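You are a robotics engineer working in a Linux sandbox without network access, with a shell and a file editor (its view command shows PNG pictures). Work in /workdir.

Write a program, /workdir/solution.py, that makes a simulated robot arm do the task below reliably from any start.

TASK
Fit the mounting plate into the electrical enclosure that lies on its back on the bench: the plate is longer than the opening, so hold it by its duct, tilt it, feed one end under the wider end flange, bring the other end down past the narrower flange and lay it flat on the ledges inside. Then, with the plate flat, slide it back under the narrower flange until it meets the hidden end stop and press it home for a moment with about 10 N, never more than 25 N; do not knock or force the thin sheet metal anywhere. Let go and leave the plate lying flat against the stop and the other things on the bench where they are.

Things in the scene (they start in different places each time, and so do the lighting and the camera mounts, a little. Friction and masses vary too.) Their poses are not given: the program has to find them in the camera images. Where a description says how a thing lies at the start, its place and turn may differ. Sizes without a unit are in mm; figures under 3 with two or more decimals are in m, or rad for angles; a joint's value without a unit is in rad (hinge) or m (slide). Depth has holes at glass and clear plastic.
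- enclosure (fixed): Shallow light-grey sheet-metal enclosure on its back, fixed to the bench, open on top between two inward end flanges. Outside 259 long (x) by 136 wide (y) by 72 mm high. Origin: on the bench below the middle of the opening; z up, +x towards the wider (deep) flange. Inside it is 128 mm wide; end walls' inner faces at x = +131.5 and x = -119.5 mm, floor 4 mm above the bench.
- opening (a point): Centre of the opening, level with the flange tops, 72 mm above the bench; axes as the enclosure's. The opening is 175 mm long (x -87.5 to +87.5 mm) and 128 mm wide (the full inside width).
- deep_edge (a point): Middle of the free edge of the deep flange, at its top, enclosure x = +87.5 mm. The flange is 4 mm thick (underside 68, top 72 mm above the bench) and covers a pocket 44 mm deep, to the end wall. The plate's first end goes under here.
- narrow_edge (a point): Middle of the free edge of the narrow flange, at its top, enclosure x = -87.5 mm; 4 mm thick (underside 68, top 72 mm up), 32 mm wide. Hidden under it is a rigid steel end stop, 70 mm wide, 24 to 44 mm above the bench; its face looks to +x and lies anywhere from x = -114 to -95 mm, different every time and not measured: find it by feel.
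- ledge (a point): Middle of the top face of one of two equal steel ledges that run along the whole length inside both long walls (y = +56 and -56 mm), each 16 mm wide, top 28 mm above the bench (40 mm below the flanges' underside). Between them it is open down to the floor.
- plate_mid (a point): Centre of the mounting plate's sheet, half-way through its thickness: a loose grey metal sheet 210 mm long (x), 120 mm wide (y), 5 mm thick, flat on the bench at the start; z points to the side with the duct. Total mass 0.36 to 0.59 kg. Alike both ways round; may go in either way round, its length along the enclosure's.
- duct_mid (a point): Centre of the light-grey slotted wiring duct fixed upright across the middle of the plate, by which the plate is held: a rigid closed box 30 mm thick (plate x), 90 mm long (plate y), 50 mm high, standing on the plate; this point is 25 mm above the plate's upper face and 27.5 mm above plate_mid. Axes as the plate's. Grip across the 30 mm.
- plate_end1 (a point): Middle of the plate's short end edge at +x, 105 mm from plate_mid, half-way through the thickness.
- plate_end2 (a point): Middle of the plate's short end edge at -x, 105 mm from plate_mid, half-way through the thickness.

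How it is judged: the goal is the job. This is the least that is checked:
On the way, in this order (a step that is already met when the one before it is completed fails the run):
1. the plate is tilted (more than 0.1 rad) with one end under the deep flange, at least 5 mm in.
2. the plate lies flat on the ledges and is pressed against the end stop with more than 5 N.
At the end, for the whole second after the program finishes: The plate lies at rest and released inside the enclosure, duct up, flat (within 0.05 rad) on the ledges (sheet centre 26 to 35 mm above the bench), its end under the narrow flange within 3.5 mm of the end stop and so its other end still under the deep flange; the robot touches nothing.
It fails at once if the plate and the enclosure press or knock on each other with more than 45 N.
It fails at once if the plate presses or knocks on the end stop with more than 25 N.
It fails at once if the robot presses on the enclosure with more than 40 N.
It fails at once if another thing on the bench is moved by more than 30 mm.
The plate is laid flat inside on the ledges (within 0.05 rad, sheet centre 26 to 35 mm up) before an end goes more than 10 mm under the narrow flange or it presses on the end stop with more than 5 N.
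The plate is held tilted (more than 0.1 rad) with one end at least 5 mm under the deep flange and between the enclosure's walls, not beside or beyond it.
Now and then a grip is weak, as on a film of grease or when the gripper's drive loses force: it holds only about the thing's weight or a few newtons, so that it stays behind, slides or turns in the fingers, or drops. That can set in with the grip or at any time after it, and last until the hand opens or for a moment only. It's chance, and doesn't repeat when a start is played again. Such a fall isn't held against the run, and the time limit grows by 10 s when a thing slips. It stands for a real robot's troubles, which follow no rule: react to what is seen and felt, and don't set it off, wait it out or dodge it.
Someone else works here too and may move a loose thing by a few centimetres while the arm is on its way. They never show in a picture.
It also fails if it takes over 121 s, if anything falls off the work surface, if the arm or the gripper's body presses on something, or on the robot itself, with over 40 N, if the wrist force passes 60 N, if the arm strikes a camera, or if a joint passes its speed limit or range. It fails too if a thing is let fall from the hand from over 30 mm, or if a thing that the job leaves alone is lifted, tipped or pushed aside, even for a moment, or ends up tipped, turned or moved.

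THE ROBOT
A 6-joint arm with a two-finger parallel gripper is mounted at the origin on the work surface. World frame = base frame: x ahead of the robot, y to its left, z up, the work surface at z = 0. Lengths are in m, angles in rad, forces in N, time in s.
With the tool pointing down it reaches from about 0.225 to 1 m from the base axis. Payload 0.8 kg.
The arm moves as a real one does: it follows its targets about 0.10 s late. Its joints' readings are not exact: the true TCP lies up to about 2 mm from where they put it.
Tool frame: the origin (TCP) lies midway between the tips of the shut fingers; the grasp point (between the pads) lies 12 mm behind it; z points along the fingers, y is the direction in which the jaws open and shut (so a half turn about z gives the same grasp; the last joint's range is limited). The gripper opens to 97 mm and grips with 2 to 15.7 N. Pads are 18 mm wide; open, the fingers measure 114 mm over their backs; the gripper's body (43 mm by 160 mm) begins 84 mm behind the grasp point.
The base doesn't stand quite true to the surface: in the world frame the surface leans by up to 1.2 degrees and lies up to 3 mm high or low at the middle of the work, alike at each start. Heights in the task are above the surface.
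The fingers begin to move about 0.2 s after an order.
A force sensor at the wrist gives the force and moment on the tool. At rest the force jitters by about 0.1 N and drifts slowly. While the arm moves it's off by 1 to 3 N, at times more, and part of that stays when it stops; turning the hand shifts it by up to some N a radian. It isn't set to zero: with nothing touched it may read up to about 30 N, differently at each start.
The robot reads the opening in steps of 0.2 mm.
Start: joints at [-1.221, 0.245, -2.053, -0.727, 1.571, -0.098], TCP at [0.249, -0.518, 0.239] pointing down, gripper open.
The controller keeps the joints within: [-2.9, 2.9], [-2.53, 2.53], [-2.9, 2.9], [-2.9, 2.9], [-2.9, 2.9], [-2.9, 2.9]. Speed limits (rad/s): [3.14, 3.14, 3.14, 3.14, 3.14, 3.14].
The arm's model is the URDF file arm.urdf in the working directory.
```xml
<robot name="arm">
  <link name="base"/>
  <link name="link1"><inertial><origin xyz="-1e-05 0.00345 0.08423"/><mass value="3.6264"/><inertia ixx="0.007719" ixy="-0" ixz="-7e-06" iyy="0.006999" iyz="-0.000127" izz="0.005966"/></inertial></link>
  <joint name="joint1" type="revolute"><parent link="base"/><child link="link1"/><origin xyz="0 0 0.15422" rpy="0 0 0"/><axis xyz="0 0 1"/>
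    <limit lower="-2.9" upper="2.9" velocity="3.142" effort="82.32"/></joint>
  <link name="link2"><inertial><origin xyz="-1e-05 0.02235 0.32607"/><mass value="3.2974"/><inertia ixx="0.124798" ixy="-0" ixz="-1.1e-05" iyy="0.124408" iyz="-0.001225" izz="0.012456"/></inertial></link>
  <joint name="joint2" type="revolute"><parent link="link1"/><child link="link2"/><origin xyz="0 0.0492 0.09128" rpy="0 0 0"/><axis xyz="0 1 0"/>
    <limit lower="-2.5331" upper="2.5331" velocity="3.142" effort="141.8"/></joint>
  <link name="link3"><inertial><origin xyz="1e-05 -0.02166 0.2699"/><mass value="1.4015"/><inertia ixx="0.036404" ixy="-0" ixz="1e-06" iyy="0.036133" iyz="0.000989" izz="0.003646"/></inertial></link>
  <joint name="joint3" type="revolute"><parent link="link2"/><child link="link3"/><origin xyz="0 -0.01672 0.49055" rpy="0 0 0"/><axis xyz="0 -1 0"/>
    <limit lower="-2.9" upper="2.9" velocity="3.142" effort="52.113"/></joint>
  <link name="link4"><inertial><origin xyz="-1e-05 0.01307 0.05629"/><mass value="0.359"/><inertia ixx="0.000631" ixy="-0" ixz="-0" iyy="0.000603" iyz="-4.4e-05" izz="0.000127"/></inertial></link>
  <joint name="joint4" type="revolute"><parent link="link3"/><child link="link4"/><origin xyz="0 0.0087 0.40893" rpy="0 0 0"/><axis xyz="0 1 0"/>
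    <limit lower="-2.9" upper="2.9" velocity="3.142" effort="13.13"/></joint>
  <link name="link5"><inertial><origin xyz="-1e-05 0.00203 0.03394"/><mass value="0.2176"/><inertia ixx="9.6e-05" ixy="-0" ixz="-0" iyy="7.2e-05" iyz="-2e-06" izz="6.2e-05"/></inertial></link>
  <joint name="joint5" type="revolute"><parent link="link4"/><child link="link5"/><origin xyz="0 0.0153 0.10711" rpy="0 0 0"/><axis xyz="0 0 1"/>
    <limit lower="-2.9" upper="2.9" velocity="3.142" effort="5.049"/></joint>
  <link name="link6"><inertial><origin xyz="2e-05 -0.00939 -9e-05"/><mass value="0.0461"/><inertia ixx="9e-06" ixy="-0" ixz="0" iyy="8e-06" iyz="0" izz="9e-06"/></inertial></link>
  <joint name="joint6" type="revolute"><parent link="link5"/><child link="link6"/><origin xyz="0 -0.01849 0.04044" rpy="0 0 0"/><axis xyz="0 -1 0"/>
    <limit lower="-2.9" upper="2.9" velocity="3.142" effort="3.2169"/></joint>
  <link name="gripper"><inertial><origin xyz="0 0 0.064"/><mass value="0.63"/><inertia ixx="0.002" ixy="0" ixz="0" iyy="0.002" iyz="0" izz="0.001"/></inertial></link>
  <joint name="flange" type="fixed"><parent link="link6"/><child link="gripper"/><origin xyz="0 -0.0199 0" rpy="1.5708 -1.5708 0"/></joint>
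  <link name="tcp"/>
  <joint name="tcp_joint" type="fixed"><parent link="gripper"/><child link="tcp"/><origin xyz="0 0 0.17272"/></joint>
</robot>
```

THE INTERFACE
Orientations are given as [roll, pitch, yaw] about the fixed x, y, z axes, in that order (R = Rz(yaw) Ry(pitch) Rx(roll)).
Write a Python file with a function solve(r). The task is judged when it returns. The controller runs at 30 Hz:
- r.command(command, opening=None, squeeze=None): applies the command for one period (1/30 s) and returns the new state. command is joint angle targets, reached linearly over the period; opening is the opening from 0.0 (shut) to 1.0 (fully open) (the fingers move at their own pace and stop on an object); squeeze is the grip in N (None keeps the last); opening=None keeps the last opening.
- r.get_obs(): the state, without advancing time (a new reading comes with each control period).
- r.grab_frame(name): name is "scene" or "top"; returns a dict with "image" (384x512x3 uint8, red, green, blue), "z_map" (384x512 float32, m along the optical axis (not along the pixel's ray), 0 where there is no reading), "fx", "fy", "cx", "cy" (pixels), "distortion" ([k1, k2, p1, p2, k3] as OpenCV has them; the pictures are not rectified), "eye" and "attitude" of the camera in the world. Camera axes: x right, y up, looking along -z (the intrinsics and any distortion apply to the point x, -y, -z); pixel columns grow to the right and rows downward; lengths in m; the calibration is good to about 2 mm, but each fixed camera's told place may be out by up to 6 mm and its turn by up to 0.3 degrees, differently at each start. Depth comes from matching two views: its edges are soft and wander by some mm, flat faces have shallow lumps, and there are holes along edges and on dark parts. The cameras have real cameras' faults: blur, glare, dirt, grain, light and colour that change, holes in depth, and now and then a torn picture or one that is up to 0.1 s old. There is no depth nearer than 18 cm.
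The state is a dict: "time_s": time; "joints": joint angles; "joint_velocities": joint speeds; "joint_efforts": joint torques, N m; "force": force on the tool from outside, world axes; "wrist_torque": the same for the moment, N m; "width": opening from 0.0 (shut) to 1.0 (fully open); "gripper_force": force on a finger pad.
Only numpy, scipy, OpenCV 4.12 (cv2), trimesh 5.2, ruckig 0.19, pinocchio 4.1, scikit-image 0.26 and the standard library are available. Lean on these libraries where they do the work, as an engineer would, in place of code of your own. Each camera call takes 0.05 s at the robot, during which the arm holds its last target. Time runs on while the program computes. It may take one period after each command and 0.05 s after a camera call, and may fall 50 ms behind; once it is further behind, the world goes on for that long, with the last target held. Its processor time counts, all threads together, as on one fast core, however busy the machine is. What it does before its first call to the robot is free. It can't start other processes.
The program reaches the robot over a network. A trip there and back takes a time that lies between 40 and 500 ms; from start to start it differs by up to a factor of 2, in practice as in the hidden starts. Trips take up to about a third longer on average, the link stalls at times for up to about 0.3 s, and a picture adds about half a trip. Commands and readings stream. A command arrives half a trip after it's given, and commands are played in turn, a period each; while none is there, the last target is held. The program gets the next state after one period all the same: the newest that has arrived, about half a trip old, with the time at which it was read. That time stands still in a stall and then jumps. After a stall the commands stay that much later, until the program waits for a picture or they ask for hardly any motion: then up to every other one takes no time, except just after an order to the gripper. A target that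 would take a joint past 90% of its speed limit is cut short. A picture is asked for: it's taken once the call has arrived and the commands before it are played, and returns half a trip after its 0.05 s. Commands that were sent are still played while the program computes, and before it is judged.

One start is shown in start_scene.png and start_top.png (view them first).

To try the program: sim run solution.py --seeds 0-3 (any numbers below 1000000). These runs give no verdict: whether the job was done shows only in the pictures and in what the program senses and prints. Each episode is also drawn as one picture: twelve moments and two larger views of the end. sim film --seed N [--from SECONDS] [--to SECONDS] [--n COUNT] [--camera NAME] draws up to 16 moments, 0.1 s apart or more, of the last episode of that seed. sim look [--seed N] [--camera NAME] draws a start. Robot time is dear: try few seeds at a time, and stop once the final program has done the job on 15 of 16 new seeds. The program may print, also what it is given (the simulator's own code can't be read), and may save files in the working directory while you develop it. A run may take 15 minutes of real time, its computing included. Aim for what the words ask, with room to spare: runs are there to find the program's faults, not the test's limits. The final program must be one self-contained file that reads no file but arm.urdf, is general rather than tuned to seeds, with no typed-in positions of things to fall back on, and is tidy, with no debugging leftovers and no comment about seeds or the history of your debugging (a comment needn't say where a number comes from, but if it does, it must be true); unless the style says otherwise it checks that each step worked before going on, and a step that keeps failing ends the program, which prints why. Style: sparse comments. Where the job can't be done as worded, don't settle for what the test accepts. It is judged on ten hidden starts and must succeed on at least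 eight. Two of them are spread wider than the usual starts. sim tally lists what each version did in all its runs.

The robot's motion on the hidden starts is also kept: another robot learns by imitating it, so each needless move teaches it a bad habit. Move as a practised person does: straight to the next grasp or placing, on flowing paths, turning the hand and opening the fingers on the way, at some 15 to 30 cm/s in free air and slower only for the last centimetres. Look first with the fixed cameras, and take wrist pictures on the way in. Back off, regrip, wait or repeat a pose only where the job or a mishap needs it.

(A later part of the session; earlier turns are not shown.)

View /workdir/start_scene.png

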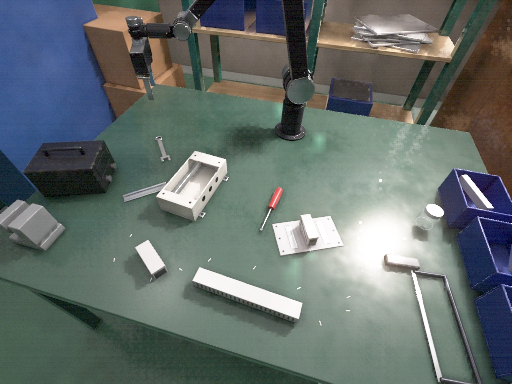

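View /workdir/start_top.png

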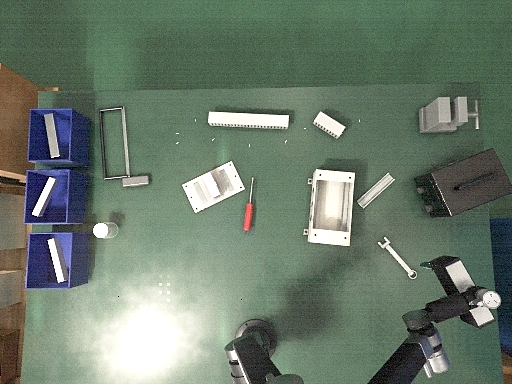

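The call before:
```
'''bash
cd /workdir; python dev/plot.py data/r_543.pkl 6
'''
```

```text
approach    0   1.43 [ 424.43  172.22  245.50] [ 424.45  172.23  245.51] [   0.00    0.00    0.00] [   0.00    0.00    0.00] 97.1 0.0
approach    6   1.62 [ 419.01  168.18  244.10] [ 424.45  172.24  245.51] [   0.09    0.01    0.06] [  -0.00   -0.00    0.00] 97.1 0.0
approach   12   1.80 [ 391.79  147.89  237.06] [ 424.46  172.23  245.50] [   0.08    0.04    0.15] [  -0.00   -0.01    0.00] 97.1 0.0
approach   18   2.02 [ 350.42  117.06  226.36] [ 422.27  171.98  245.25] [   0.76    0.41    0.02] [   0.04   -0.04   -0.00] 86.8 0.0
approach   24   2.20 [ 308.12   85.53  215.41] [ 400.25  154.72  238.54] [  -1.70   -0.70   -1.94] [   0.00   -0.03   -0.01] 77.7 0.0
approach   30   2.38 [ 265.82   54.00  204.47] [ 365.41  128.67  229.96] [  -0.45   -0.55    1.52] [  -0.00   -0.01   -0.02] 77.7 0.0
approach   36   2.62 [ 223.52   22.47  193.52] [ 314.03   90.54  216.89] [  -1.48   -0.09    2.81] [  -0.01   -0.03   -0.04] 77.7 0.0
approach   42   2.79 [ 181.22   -9.06  182.58] [ 276.94   62.98  207.36] [   0.19   -0.23    2.65] [  -0.01   -0.03   -0.06] 77.7 0.0
approach   48   3.02 [ 138.92  -40.59  171.64] [ 228.62   26.82  194.79] [   0.14    0.95   -0.42] [  -0.02   -0.05   -0.08] 77.7 0.0
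approach   54   3.17 [  96.61  -72.12  160.69] [ 199.14    5.47  188.95] [  -0.33    0.85   -0.56] [  -0.01   -0.05   -0.09] 77.7 0.0
approach   60   3.42 [  54.31 -103.65  149.75] [ 147.69  -32.19  178.52] [  -2.27    0.63    1.75] [  -0.02   -0.07   -0.10] 77.7 0.0
approach   66   3.62 [  12.01 -135.18  138.81] [ 103.42  -65.00  167.09] [  -0.80    0.38   -2.54] [  -0.01   -0.07   -0.12] 77.7 0.0
approach   72   3.83 [ -30.29 -166.71  127.86] [  63.62  -99.64  153.71] [  -0.61   -0.03   -0.78] [  -0.02   -0.10   -0.13] 77.7 0.0
approach   78   4.03 [ -72.59 -198.24  116.92] [  22.50 -131.82  142.12] [   0.62   -2.34   -0.93] [   0.00   -0.09   -0.15] 77.7 0.0
approach   84   4.22 [-114.89 -229.77  105.98] [ -17.88 -161.65  131.83] [  -0.88    0.61    0.24] [   0.00   -0.10   -0.16] 77.7 0.0
approach   90   4.39 [-156.81 -261.01   95.13] [ -54.78 -188.91  122.42] [  -0.59   -0.68    2.98] [   0.01   -0.10   -0.16] 77.7 0.0
approach   96   4.62 [-187.74 -284.07   87.13] [-101.37 -222.53  111.31] [  -3.06    0.74    0.53] [   0.02   -0.11   -0.17] 77.7 0.0
approach  102   4.81 [-195.85 -290.11   85.03] [-140.06 -250.90  101.60] [  -0.74   -1.01    0.77] [   0.01   -0.11   -0.18] 77.7 0.0
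down      108   6.17 [-195.97 -290.20   83.54] [-195.92 -290.04   85.00] [  -0.71   -1.06    0.07] [   0.03   -0.13   -0.19] 77.7 0.0
down      114   6.40 [-196.03 -290.20   67.46] [-195.93 -290.04   84.99] [  -0.75   -0.97    0.16] [   0.03   -0.12   -0.18] 77.7 0.0
down      120   6.58 [-196.06 -290.21   44.15] [-195.75 -290.14   84.20] [  -0.57   -1.47    0.61] [   0.03   -0.12   -0.18] 77.7 0.0
down      126   6.78 [-196.05 -290.21   22.26] [-199.42 -289.61   75.88] [  -0.30   -1.66   -0.29] [   0.03   -0.12   -0.18] 77.7 0.0
down      132   6.98 [-196.04 -290.21   15.00] [-197.81 -290.19   50.18] [  -0.30   -0.91   -0.21] [   0.03   -0.13   -0.19] 77.7 0.0
close     138   7.17 [-196.04 -290.21   14.97] [-196.47 -290.33   27.52] [  -0.41   -2.12   -0.62] [   0.03   -0.12   -0.19] 77.7 0.0
close     144   7.38 [-196.04 -290.21   14.97] [-195.60 -290.43   14.72] [  -0.44   -1.09   -0.10] [   0.03   -0.13   -0.18] 77.7 0.0
close     150   7.59 [-196.04 -290.21   14.97] [-195.96 -290.33   14.62] [  -0.69   -0.95    0.05] [   0.04   -0.13   -0.19] 77.7 0.0
close     156   7.79 [-196.04 -290.21   14.97] [-195.97 -290.33   14.63] [  -0.68   -0.92    0.10] [   0.03   -0.13   -0.19] 55.5 0.0
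close     162   7.97 [-196.04 -290.21   14.97] [-196.04 -290.68   14.62] [  -2.26   -5.16    0.53] [  -0.17   -0.07   -0.18] 30.1 15.7
close     168   8.20 [-196.04 -290.21   14.97] [-195.99 -290.44   14.62] [  -0.97   -0.50   -0.20] [   0.37   -0.22   -0.19] 30.1 15.7
close     174   8.40 [-196.04 -290.21   14.97] [-195.98 -290.43   14.62] [  -0.95   -0.41   -0.07] [   0.37   -0.22   -0.18] 30.1 15.7
close     180   8.53 [-196.04 -290.21   14.97] [-195.98 -290.44   14.62] [  -0.86   -0.49   -0.18] [   0.38   -0.22   -0.19] 30.1 15.7
lift      186   8.79 [-196.07 -290.23   19.26] [-195.98 -290.43   14.62] [  -0.92   -0.56   -0.08] [   0.37   -0.22   -0.19] 30.1 15.7
lift      192   8.97 [-196.13 -290.31   45.86] [-195.98 -290.43   14.62] [  -0.76   -0.54   -0.17] [   0.37   -0.22   -0.18] 30.1 15.7
lift      198   9.16 [-195.54 -289.49   68.10] [-195.85 -290.49   14.64] [  -1.68   -0.57   -2.78] [   0.36   -0.06   -0.13] 30.1 15.7
lift      204   9.38 [-192.01 -284.32   81.54] [-193.79 -291.39   34.48] [   0.50   -0.33   -5.54] [   0.04   -0.12   -0.18] 30.1 15.7
lift      210   9.58 [-184.58 -273.32   92.83] [-194.11 -291.64   63.24] [  -1.34   -2.04   -3.41] [   0.03   -0.13   -0.17] 30.1 15.7
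lift      216   9.80 [-173.61 -257.04  101.88] [-192.45 -288.03   79.36] [  -0.74   -0.11   -3.20] [   0.01   -0.14   -0.17] 30.1 15.7
lift      222   9.98 [-159.51 -236.12  108.32] [-188.41 -278.25   91.26] [  -1.77   -1.45   -5.94] [  -0.01   -0.11   -0.17] 30.1 15.7
lift      228  10.20 [-143.23 -211.95  111.77] [-178.79 -264.04  100.26] [  -1.46   -1.48   -3.17] [  -0.05   -0.08   -0.14] 30.1 15.7
lift      234  10.38 [-135.33 -200.24  112.49] [-167.70 -247.52  106.51] [  -1.37    0.41   -4.80] [  -0.03   -0.09   -0.12] 30.1 15.7
insert    240  11.66 [-133.66 -196.25  113.12] [-135.07 -200.04  112.50] [  -0.18    0.09   -5.19] [  -0.01   -0.02   -0.00] 30.1 15.7
insert    246  11.87 [-116.84 -156.33  119.67] [-135.05 -200.03  112.47] [  -0.18   -0.06   -5.33] [  -0.02   -0.02    0.00] 30.1 15.7
insert    252  12.05 [ -92.92 -104.20  128.00] [-133.33 -195.81  112.75] [  -1.40   -0.42   -5.87] [  -0.13    0.01   -0.01] 30.1 15.7
insert    258  12.25 [ -71.12  -60.79  134.51] [-118.60 -161.14  118.38] [   1.41    1.53   -4.75] [   0.39   -0.32   -0.05] 30.1 15.7
insert    264  12.41 [ -53.29  -27.68  138.85] [-104.82 -129.58  123.73] [   0.81    0.13   -3.31] [  -0.04   -0.15   -0.01] 30.1 15.7
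insert    270  12.64 [ -41.27   -6.39  140.71] [ -77.43  -73.98  132.53] [  -0.21    0.67   -4.26] [  -0.00   -0.32   -0.03] 30.1 15.7
insert    276  12.81 [ -35.58    2.45  138.30] [ -60.99  -42.17  139.07] [   0.24   -0.03   -5.14] [  -0.00   -0.39   -0.03] 30.1 15.7
insert    282  13.06 [ -30.24    3.58  125.39] [ -41.99  -11.12  143.59] [   0.63   -0.29   -4.85] [   0.01   -0.46   -0.04] 30.1 15.7
insert    288  13.26 [ -22.57    2.54  107.82] [ -34.53   -0.80  138.94] [  -0.56   -0.28   -5.44] [  -0.02   -0.48   -0.04] 30.1 15.7
insert    294  13.44 [ -13.14    2.10   95.41] [ -33.18    4.64  132.09] [   1.61    0.25   -5.23] [  -0.05   -0.46   -0.03] 30.1 15.7
insert    300  13.65 [  -1.53    2.10   86.37] [ -26.40    4.60  113.72] [  -0.61    0.49   -6.05] [  -0.06   -0.48   -0.03] 30.1 15.7
insert    306  13.84 [  10.08    2.10   80.50] [ -16.70    2.45   98.61] [  -0.32    0.29   -6.42] [  -0.05   -0.47   -0.03] 30.1 15.7
insert    312  14.04 [  21.41    2.10   76.49] [  -5.89    2.08   89.23] [   0.23    0.68   -4.44] [  -0.04   -0.46   -0.03] 30.1 15.7
insert    318  14.27 [  26.47    2.10   73.10] [   7.58    2.14   81.62] [   0.53    0.37   -4.58] [  -0.04   -0.43   -0.03] 30.1 15.7
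insert    324  14.47 [  24.61    2.10   66.10] [  19.32    2.16   77.33] [  -0.19   -1.58   -5.65] [  -0.03   -0.43   -0.03] 30.1 15.7
insert    330  14.66 [  21.75    2.10   56.91] [  26.05    2.76   74.61] [  -1.11    0.72   -3.97] [   0.03   -0.23   -0.04] 30.1 15.7
insert    336  14.86 [  18.23    2.10   48.60] [  28.78    1.11   67.03] [  -2.41    0.02   -3.97] [  -0.10    0.25    0.10] 30.1 15.7
insert    342  15.03 [  17.32    2.10   46.60] [  26.85    1.16   59.44] [  -0.17    1.18   -5.16] [  -0.04   -0.04    0.03] 30.1 15.7
rest      348  15.22 [  17.32    2.10   46.60] [  24.01    1.11   50.62] [   0.77   -0.34   -6.30] [  -0.05   -0.07   -0.01] 30.1 15.7
rest      354  15.45 [  17.32    2.10   46.60] [  18.91    1.85   46.13] [   0.07    0.01   -5.12] [  -0.04    0.02    0.01] 30.1 15.7
rest      360  15.66 [  17.32    2.10   46.60] [  18.02    1.88   46.26] [   0.01   -0.19   -5.34] [  -0.06   -0.01   -0.01] 30.1 15.7
rest      366  15.86 [  17.32    2.10   46.60] [  17.54    2.00   46.43] [   0.16   -0.17   -5.30] [  -0.06   -0.01   -0.01] 30.1 15.7
rest      372  16.03 [  17.32    2.10   46.60] [  17.40    2.02   46.48] [   0.34   -0.12   -5.37] [  -0.06   -0.01   -0.02] 30.1 15.7
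land      378  16.24 [  17.32    2.10   46.00] [  17.35    2.05   46.50] [   0.17   -0.17   -5.14] [  -0.05   -0.00   -0.01] 30.1 15.7
land      384  16.41 [  17.32    2.10   45.40] [  17.34    2.06   46.51] [   0.21   -0.07   -5.11] [  -0.06   -0.00   -0.00] 30.1 15.7
land      390  16.66 [  17.32    2.10   44.80] [  17.33    2.05   46.41] [   0.06    0.21   -5.04] [  -0.02    0.02   -0.01] 30.1 15.7
land      396  16.83 [  17.32    2.10   44.20] [  17.60    1.71   45.20] [   0.19   -0.05   -4.90] [  -0.10    0.04   -0.00] 30.1 15.7
land      402  17.06 [  17.32    2.10   43.60] [  17.29    2.05   45.05] [   0.48   -0.13   -3.59] [  -0.17    0.10    0.02] 30.1 15.7
land      408  17.25 [  17.32    2.10   43.00] [  17.14    2.24   44.73] [   0.68   -0.21   -2.15] [  -0.24    0.16    0.04] 30.1 15.7
rest2     414  17.45 [  17.32    2.10   42.90] [  16.98    2.44   44.18] [   0.58   -0.18   -1.51] [  -0.23    0.19    0.04] 30.1 15.7
rest2     420  17.67 [  17.32    2.10   42.90] [  16.81    2.65   43.75] [   0.82   -1.03    1.58] [  -0.38    0.09    0.01] 30.1 15.7
rest2     426  17.87 [  17.32    2.10   42.90] [  16.74    2.74   43.74] [   0.84   -1.55    4.18] [  -0.49   -0.02   -0.00] 30.1 15.7
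rest2     432  17.99 [  17.32    2.10   42.90] [  16.73    2.77   43.74] [   1.10   -1.92    5.43] [  -0.51   -0.06    0.00] 30.1 15.7
rest2     438  18.24 [  17.32    2.10   42.90] [  16.72    2.76   43.74] [   1.07   -1.95    5.65] [  -0.52   -0.06    0.01] 30.1 15.7
slide     444  18.43 [  16.98    2.10   42.90] [  16.72    2.77   43.74] [   1.25   -1.86    5.47] [  -0.51   -0.05    0.01] 30.1 15.7
slide     450  18.65 [  16.58    2.10   42.90] [  16.72    2.77   43.74] [   1.09   -1.95    5.56] [  -0.51   -0.06    0.01] 30.1 15.7
slide     456  18.87 [  16.18    2.10   42.90] [  16.73    2.77   43.74] [   1.11   -1.77    5.75] [  -0.51   -0.05    0.02] 30.1 15.7
slide     462  19.02 [  15.78    2.10   42.90] [  16.54    2.83   43.74] [   1.92   -1.09    5.32] [  -0.36   -0.10   -0.01] 30.1 15.7
slide     468  19.26 [  15.38    2.10   42.90] [  15.82    3.14   43.74] [   1.98   -0.32    5.33] [  -0.31   -0.17   -0.04] 30.1 15.7
slide     474  19.45 [  14.98    2.10   42.90] [  15.48    3.23   43.74] [   1.92   -0.14    5.17] [  -0.29   -0.18   -0.02] 30.1 15.7
slide     480  19.59 [  14.58    2.10   42.90] [  15.22    3.27   43.74] [   2.04   -0.05    5.07] [  -0.25   -0.20   -0.02] 30.1 15.7
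slide     486  19.87 [  14.18    2.10   42.90] [  14.68    3.28   43.74] [   2.05    0.28    5.31] [  -0.14   -0.19   -0.03] 30.1 15.7
slide     492  20.06 [  13.78    2.10   42.90] [  14.35    3.18   43.74] [   2.15    0.25    5.00] [  -0.07   -0.11   -0.03] 30.1 15.7
slide     498  20.26 [  13.38    2.10   42.90] [  14.01    3.05   43.74] [   1.79    0.58    4.72] [  -0.03   -0.06   -0.02] 30.1 15.7
slide     504  20.43 [  12.98    2.10   42.90] [  13.56    3.11   43.73] [   2.26   -0.38    7.92] [  -0.20   -0.24   -0.04] 30.1 15.7
slide     510  20.66 [  12.58    2.10   42.90] [  13.05    3.13   43.72] [   2.66    0.30    7.28] [  -0.13   -0.20   -0.04] 30.1 15.7
slide     516  20.86 [  12.18    2.10   42.90] [  12.77    3.08   43.74] [   2.31    0.83    5.66] [  -0.05   -0.12   -0.02] 30.1 15.7
slide     522  21.07 [  11.78    2.10   42.90] [  12.29    3.05   43.73] [   2.64   -0.40    8.27] [  -0.21   -0.22   -0.04] 30.1 15.7
slide     528  21.26 [  11.38    2.10   42.90] [  11.86    3.10   43.73] [   2.54   -0.25    7.91] [  -0.20   -0.25   -0.04] 30.1 15.7
slide     534  21.39 [  10.98    2.10   42.90] [  11.62    3.12   43.73] [   2.61    0.16    7.37] [  -0.13   -0.21   -0.03] 30.1 15.7
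slide     540  21.67 [  10.58    2.10   42.90] [  11.23    3.03   43.74] [   2.10    0.65    5.56] [  -0.03   -0.10   -0.03] 30.1 15.7
slide     546  21.87 [  10.18    2.10   42.90] [  10.67    3.07   43.73] [   2.78   -0.16    8.54] [  -0.20   -0.25   -0.04] 30.1 15.7
slide     552  22.05 [   9.78    2.10   42.90] [  10.29    3.11   43.73] [   2.47    0.11    8.20] [  -0.18   -0.25   -0.04] 30.1 15.7
slide     558  22.25 [   9.38    2.10   42.90] [   9.95    3.07   43.73] [   1.85    0.53    5.96] [  -0.05   -0.14   -0.02] 30.1 15.7
slide     564  22.46 [   8.98    2.10   42.90] [   9.55    3.02   43.73] [   2.53   -0.30    8.95] [  -0.23   -0.25   -0.04] 30.1 15.7
slide     570  22.67 [   8.58    2.10   42.90] [   8.99    3.09   43.73] [   2.55   -0.12    8.14] [  -0.20   -0.27   -0.04] 30.1 15.7
slide     576  22.83 [   8.18    2.10   42.90] [   8.72    3.09   43.73] [   2.27    0.16    7.12] [  -0.11   -0.20   -0.03] 30.1 15.7
slide     582  23.07 [   7.78    2.10   42.90] [   8.38    3.01   43.74] [   1.75    0.38    5.24] [  -0.03   -0.10   -0.03] 30.1 15.7
slide     588  23.25 [   7.38    2.10   42.90] [   7.87    3.07   43.73] [   2.63   -0.40    8.45] [  -0.20   -0.25   -0.03] 30.1 15.7
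slide     594  23.47 [   6.98    2.10   42.90] [   7.44    3.10   43.73] [   2.50   -0.10    8.06] [  -0.16   -0.26   -0.03] 30.1 15.7
slide     600  23.65 [   6.58    2.10   42.90] [   7.16    3.06   43.73] [   2.39    0.29    6.10] [  -0.05   -0.16   -0.03] 30.1 15.7
slide     606  23.86 [   6.18    2.10   42.90] [   6.74    3.01   43.73] [   2.68   -0.82    8.87] [  -0.23   -0.25   -0.04] 30.1 15.7
slide     612  24.07 [   5.78    2.10   42.90] [   6.19    3.09   43.73] [   2.34   -0.44    7.92] [  -0.20   -0.27   -0.04] 30.1 15.7
slide     618  24.25 [   5.38    2.10   42.90] [   5.89    3.09   43.74] [   2.19    0.30    7.03] [  -0.09   -0.21   -0.03] 30.1 15.7
slide     624  24.45 [   4.98    2.10   42.90] [   5.57    3.00   43.75] [   1.94    0.56    5.45] [  -0.03   -0.12   -0.03] 30.1 15.7
slide     630  24.64 [   4.58    2.10   42.90] [   5.06    3.05   43.73] [   2.49   -0.43    8.00] [  -0.20   -0.27   -0.04] 30.1 15.7
slide     636  24.86 [   4.18    2.10   42.90] [   4.63    3.09   43.73] [   2.42   -0.04    7.96] [  -0.15   -0.26   -0.03] 30.1 15.7
slide     642  25.04 [   3.78    2.10   42.90] [   4.35    3.05   43.74] [   2.11    0.43    6.11] [  -0.05   -0.16   -0.03] 30.1 15.7
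slide     648  25.24 [   3.38    2.10   42.90] [   4.03    2.99   43.73] [   2.68   -0.44    9.09] [  -0.22   -0.27   -0.03] 30.1 15.7
slide     654  25.45 [   2.98    2.10   42.90] [   3.45    3.08   43.73] [   2.49   -0.18    8.06] [  -0.20   -0.29   -0.04] 30.1 15.7
slide     660  25.66 [   2.58    2.10   42.90] [   3.14    3.08   43.73] [   2.33    0.21    6.89] [  -0.09   -0.22   -0.03] 30.1 15.7
slide     666  25.80 [   2.18    2.10   42.90] [   2.90    3.03   43.74] [   2.01    0.44    5.62] [  -0.04   -0.16   -0.03] 30.1 15.7
slide     672  26.02 [   1.78    2.10   42.90] [   2.31    3.05   43.73] [   2.37   -0.46    8.20] [  -0.20   -0.28   -0.03] 30.1 15.7
slide     678  26.25 [   1.38    2.10   42.90] [   1.86    3.08   43.74] [   2.25    0.11    7.51] [  -0.14   -0.28   -0.03] 30.1 15.7
slide     684  26.46 [   0.98    2.10   42.90] [   1.54    3.02   43.74] [   1.90    0.54    5.62] [  -0.04   -0.15   -0.02] 30.1 15.7
slide     690  26.64 [   0.58    2.10   42.90] [   1.14    3.01   43.73] [   2.41   -0.40    8.24] [  -0.20   -0.26   -0.04] 30.1 15.7
slide     696  26.80 [   0.18    2.10   42.90] [   0.73    3.06   43.73] [   2.80   -0.23    8.22] [  -0.20   -0.30   -0.04] 30.1 15.7
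slide     702  27.02 [  -0.22    2.10   42.90] [   0.29    3.09   43.73] [   2.44   -0.23    8.11] [  -0.17   -0.30   -0.04] 30.1 15.7
slide     708  27.25 [  -0.62    2.10   42.90] [  -0.06    3.10   43.72] [   2.55   -0.20    8.21] [  -0.16   -0.29   -0.03] 30.1 15.7
slide     714  27.44 [  -1.02    2.10   42.90] [  -0.49    3.11   43.73] [   2.53   -0.31    8.00] [  -0.16   -0.29   -0.03] 30.1 15.7
slide     720  27.67 [  -1.42    2.10   42.90] [  -1.01    3.12   43.73] [   2.57    0.07    8.17] [  -0.15   -0.30   -0.04] 30.1 15.7
slide     726  27.87 [  -1.82    2.10   42.90] [  -1.32    3.13   43.73] [   2.80   -0.23    7.89] [  -0.15   -0.31   -0.03] 30.1 15.7
slide     732  28.07 [  -2.22    2.10   42.90] [  -1.77    3.13   43.72] [   2.49   -0.05    8.07] [  -0.15   -0.30   -0.04] 30.1 15.7
slide     738  28.26 [  -2.62    2.10   42.90] [  -2.16    3.13   43.73] [   2.72   -0.06    8.05] [  -0.14   -0.30   -0.03] 30.1 15.7
slide     744  28.44 [  -3.02    2.10   42.90] [  -2.53    3.13   43.73] [   2.41    0.15    7.94] [  -0.15   -0.31   -0.03] 30.1 15.7
slide     750  28.65 [  -3.42    2.10   42.90] [  -2.93    3.12   43.73] [   2.78    0.11    8.12] [  -0.15   -0.30   -0.03] 30.1 15.7
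slide     756  28.86 [  -3.82    2.10   42.90] [  -3.33    3.13   43.73] [   2.43    0.07    8.12] [  -0.14   -0.31   -0.04] 30.1 15.7
slide     762  29.05 [  -4.22    2.10   42.90] [  -3.73    3.12   43.73] [   2.27    0.02    7.78] [  -0.14   -0.30   -0.03] 30.1 15.7
slide     768  29.27 [  -4.62    2.10   42.90] [  -4.18    3.13   43.73] [   2.60    0.02    7.87] [  -0.14   -0.31   -0.03] 30.1 15.7
slide     774  29.47 [  -5.02    2.10   42.90] [  -4.58    3.13   43.73] [   2.48   -0.12    7.90] [  -0.14   -0.31   -0.04] 30.1 15.7
slide     780  29.65 [  -5.42    2.10   42.90] [  -4.95    3.12   43.72] [   2.44   -0.06    7.89] [  -0.14   -0.31   -0.03] 30.1 15.7
slide     786  29.86 [  -5.82    2.10   42.90] [  -5.36    3.11   43.72] [   2.26   -0.08    8.23] [  -0.14   -0.32   -0.04] 30.1 15.7
slide     792  30.02 [  -6.22    2.10   42.90] [  -5.74    3.11   43.73] [   2.50    0.07    8.04] [  -0.14   -0.32   -0.03] 30.1 15.7
slide     798  30.27 [  -6.62    2.10   42.90] [  -6.20    3.12   43.73] [   2.43   -0.04    8.07] [  -0.14   -0.32   -0.04] 30.1 15.7
slide     804  30.44 [  -7.02    2.10   42.90] [  -6.54    3.11   43.73] [   2.26    0.01    8.18] [  -0.14   -0.32   -0.04] 30.1 15.7
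slide     810  30.60 [  -7.42    2.10   42.90] [  -6.85    3.11   43.73] [   2.25   -0.12    8.02] [  -0.14   -0.32   -0.03] 30.1 15.7
slide     816  30.85 [  -7.82    2.10   42.90] [  -7.36    3.11   43.74] [   2.70   -0.11    8.05] [  -0.13   -0.32   -0.04] 30.1 15.7
slide     822  31.05 [  -8.22    2.10   42.90] [  -7.81    3.11   43.73] [   2.46   -0.26    7.86] [  -0.14   -0.32   -0.03] 30.1 15.7
slide     828  31.26 [  -8.62    2.10   42.90] [  -8.24    3.11   43.73] [   2.46   -0.18    8.12] [  -0.13   -0.33   -0.03] 30.1 15.7
slide     834  31.46 [  -9.02    2.10   42.90] [  -8.60    3.11   43.73] [   2.48   -0.22    8.25] [  -0.13   -0.33   -0.04] 30.1 15.7
slide     840  31.66 [  -9.42    2.10   42.90] [  -9.01    3.10   43.73] [   2.55    0.14    7.86] [  -0.14   -0.33   -0.04] 30.1 15.7
slide     846  31.81 [  -9.82    2.10   42.90] [  -9.13    3.10   43.72] [   3.80   -0.35    8.95] [  -0.17   -0.51   -0.03] 30.1 15.7
slide     852  32.02 [ -10.22    2.10   42.90] [  -9.15    3.11   43.72] [   5.30   -1.11   10.42] [  -0.28   -0.70   -0.02] 30.1 15.7
slide     858  32.26 [ -10.62    2.10   42.90] [  -9.15    3.12   43.70] [   6.76   -1.73   11.70] [  -0.35   -0.90   -0.00] 30.1 15.7
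slide     864  32.44 [ -11.02    2.10   42.90] [  -9.16    3.14   43.70] [   7.69   -1.85   12.25] [  -0.37   -1.05    0.01] 30.1 15.7
slide     870  32.63 [ -11.42    2.10   42.90] [  -9.17    3.15   43.68] [   8.54   -1.99   12.89] [  -0.39   -1.21    0.01] 30.1 15.7
slide     876  32.82 [ -11.82    2.10   42.90] [  -9.17    3.19   43.67] [   8.98   -2.20   13.23] [  -0.39   -1.36    0.02] 30.1 15.7
slide     882  33.06 [ -12.22    2.10   42.90] [  -9.18    3.24   43.65] [  10.31   -2.27   13.87] [  -0.42   -1.57    0.02] 30.1 15.7
press     888  33.26 [ -12.22    2.10   42.90] [  -9.18    3.27   43.63] [  10.93   -2.34   14.22] [  -0.44   -1.72    0.02] 30.1 15.7
press     894  33.45 [ -12.22    2.10   42.90] [  -9.18    3.32   43.63] [  11.54   -2.22   13.96] [  -0.41   -1.84    0.03] 30.1 15.7
press     900  33.63 [ -12.22    2.10   42.90] [  -9.18    3.31   43.61] [  11.90   -2.19   14.16] [  -0.42   -1.85    0.04] 30.1 15.7
press     906  33.86 [ -12.22    2.10   42.90] [  -9.19    3.31   43.62] [  11.76   -2.45   14.08] [  -0.41   -1.85    0.03] 30.1 15.7
press     912  34.06 [ -12.22    2.10   42.90] [  -9.19    3.31   43.62] [  11.77   -2.39   14.21] [  -0.41   -1.85    0.03] 30.1 15.7
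press     918  34.26 [ -12.22    2.10   42.90] [  -9.18    3.31   43.62] [  11.82   -2.29   14.05] [  -0.42   -1.84    0.03] 30.1 15.7
press     924  34.44 [ -12.22    2.10   42.90] [  -9.18    3.31   43.62] [  11.86   -2.35   14.21] [  -0.41   -1.85    0.04] 30.1 15.7
open      930  34.66 [ -12.22    2.10   42.90] [  -9.19    3.31   43.61] [  11.68   -2.20   14.18] [  -0.42   -1.85    0.03] 30.1 15.7
open      936  34.82 [ -12.22    2.10   42.90] [  -9.19    3.31   43.61] [  11.83   -2.25   14.01] [  -0.41   -1.85    0.03] 30.1 15.7
open      942  35.04 [ -12.22    2.10   42.90] [  -9.19    3.31   43.62] [  11.74   -2.37   14.06] [  -0.42   -1.85    0.04] 30.1 15.7
open      948  35.24 [ -12.22    2.10   42.90] [ -11.56    1.55   41.80] [   0.27   -0.10   -0.09] [  -0.01   -0.01   -0.01] 48.5 0.0
open      954  35.45 [ -12.22    2.10   42.90] [ -12.16    1.30   41.74] [   0.02   -0.18    0.35] [  -0.02   -0.01   -0.01] 58.1 0.0
out       960  35.65 [ -12.22    2.10   43.97] [ -12.28    1.28   41.77] [   0.26    0.06    0.09] [  -0.01   -0.01   -0.00] 58.1 0.0
out       966  35.84 [ -12.22    2.10   66.57] [ -12.32    1.28   41.78] [   0.05   -0.07    0.05] [  -0.01   -0.01   -0.01] 58.1 0.0
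out       972  36.07 [ -12.22    2.10  106.23] [ -12.34    1.27   41.78] [   0.11   -0.16    0.13] [  -0.02   -0.02   -0.00] 58.1 0.0
out       978  36.24 [ -12.22    2.10  145.16] [ -10.94   -0.47   47.53] [   0.01   -0.30   -0.86] [  -0.01   -0.01   -0.01] 58.1 0.0
out       984  36.45 [ -12.22    2.10  162.56] [ -12.27    0.34   86.96] [   0.85    0.32    1.23] [  -0.02   -0.00   -0.01] 58.1 0.0
```

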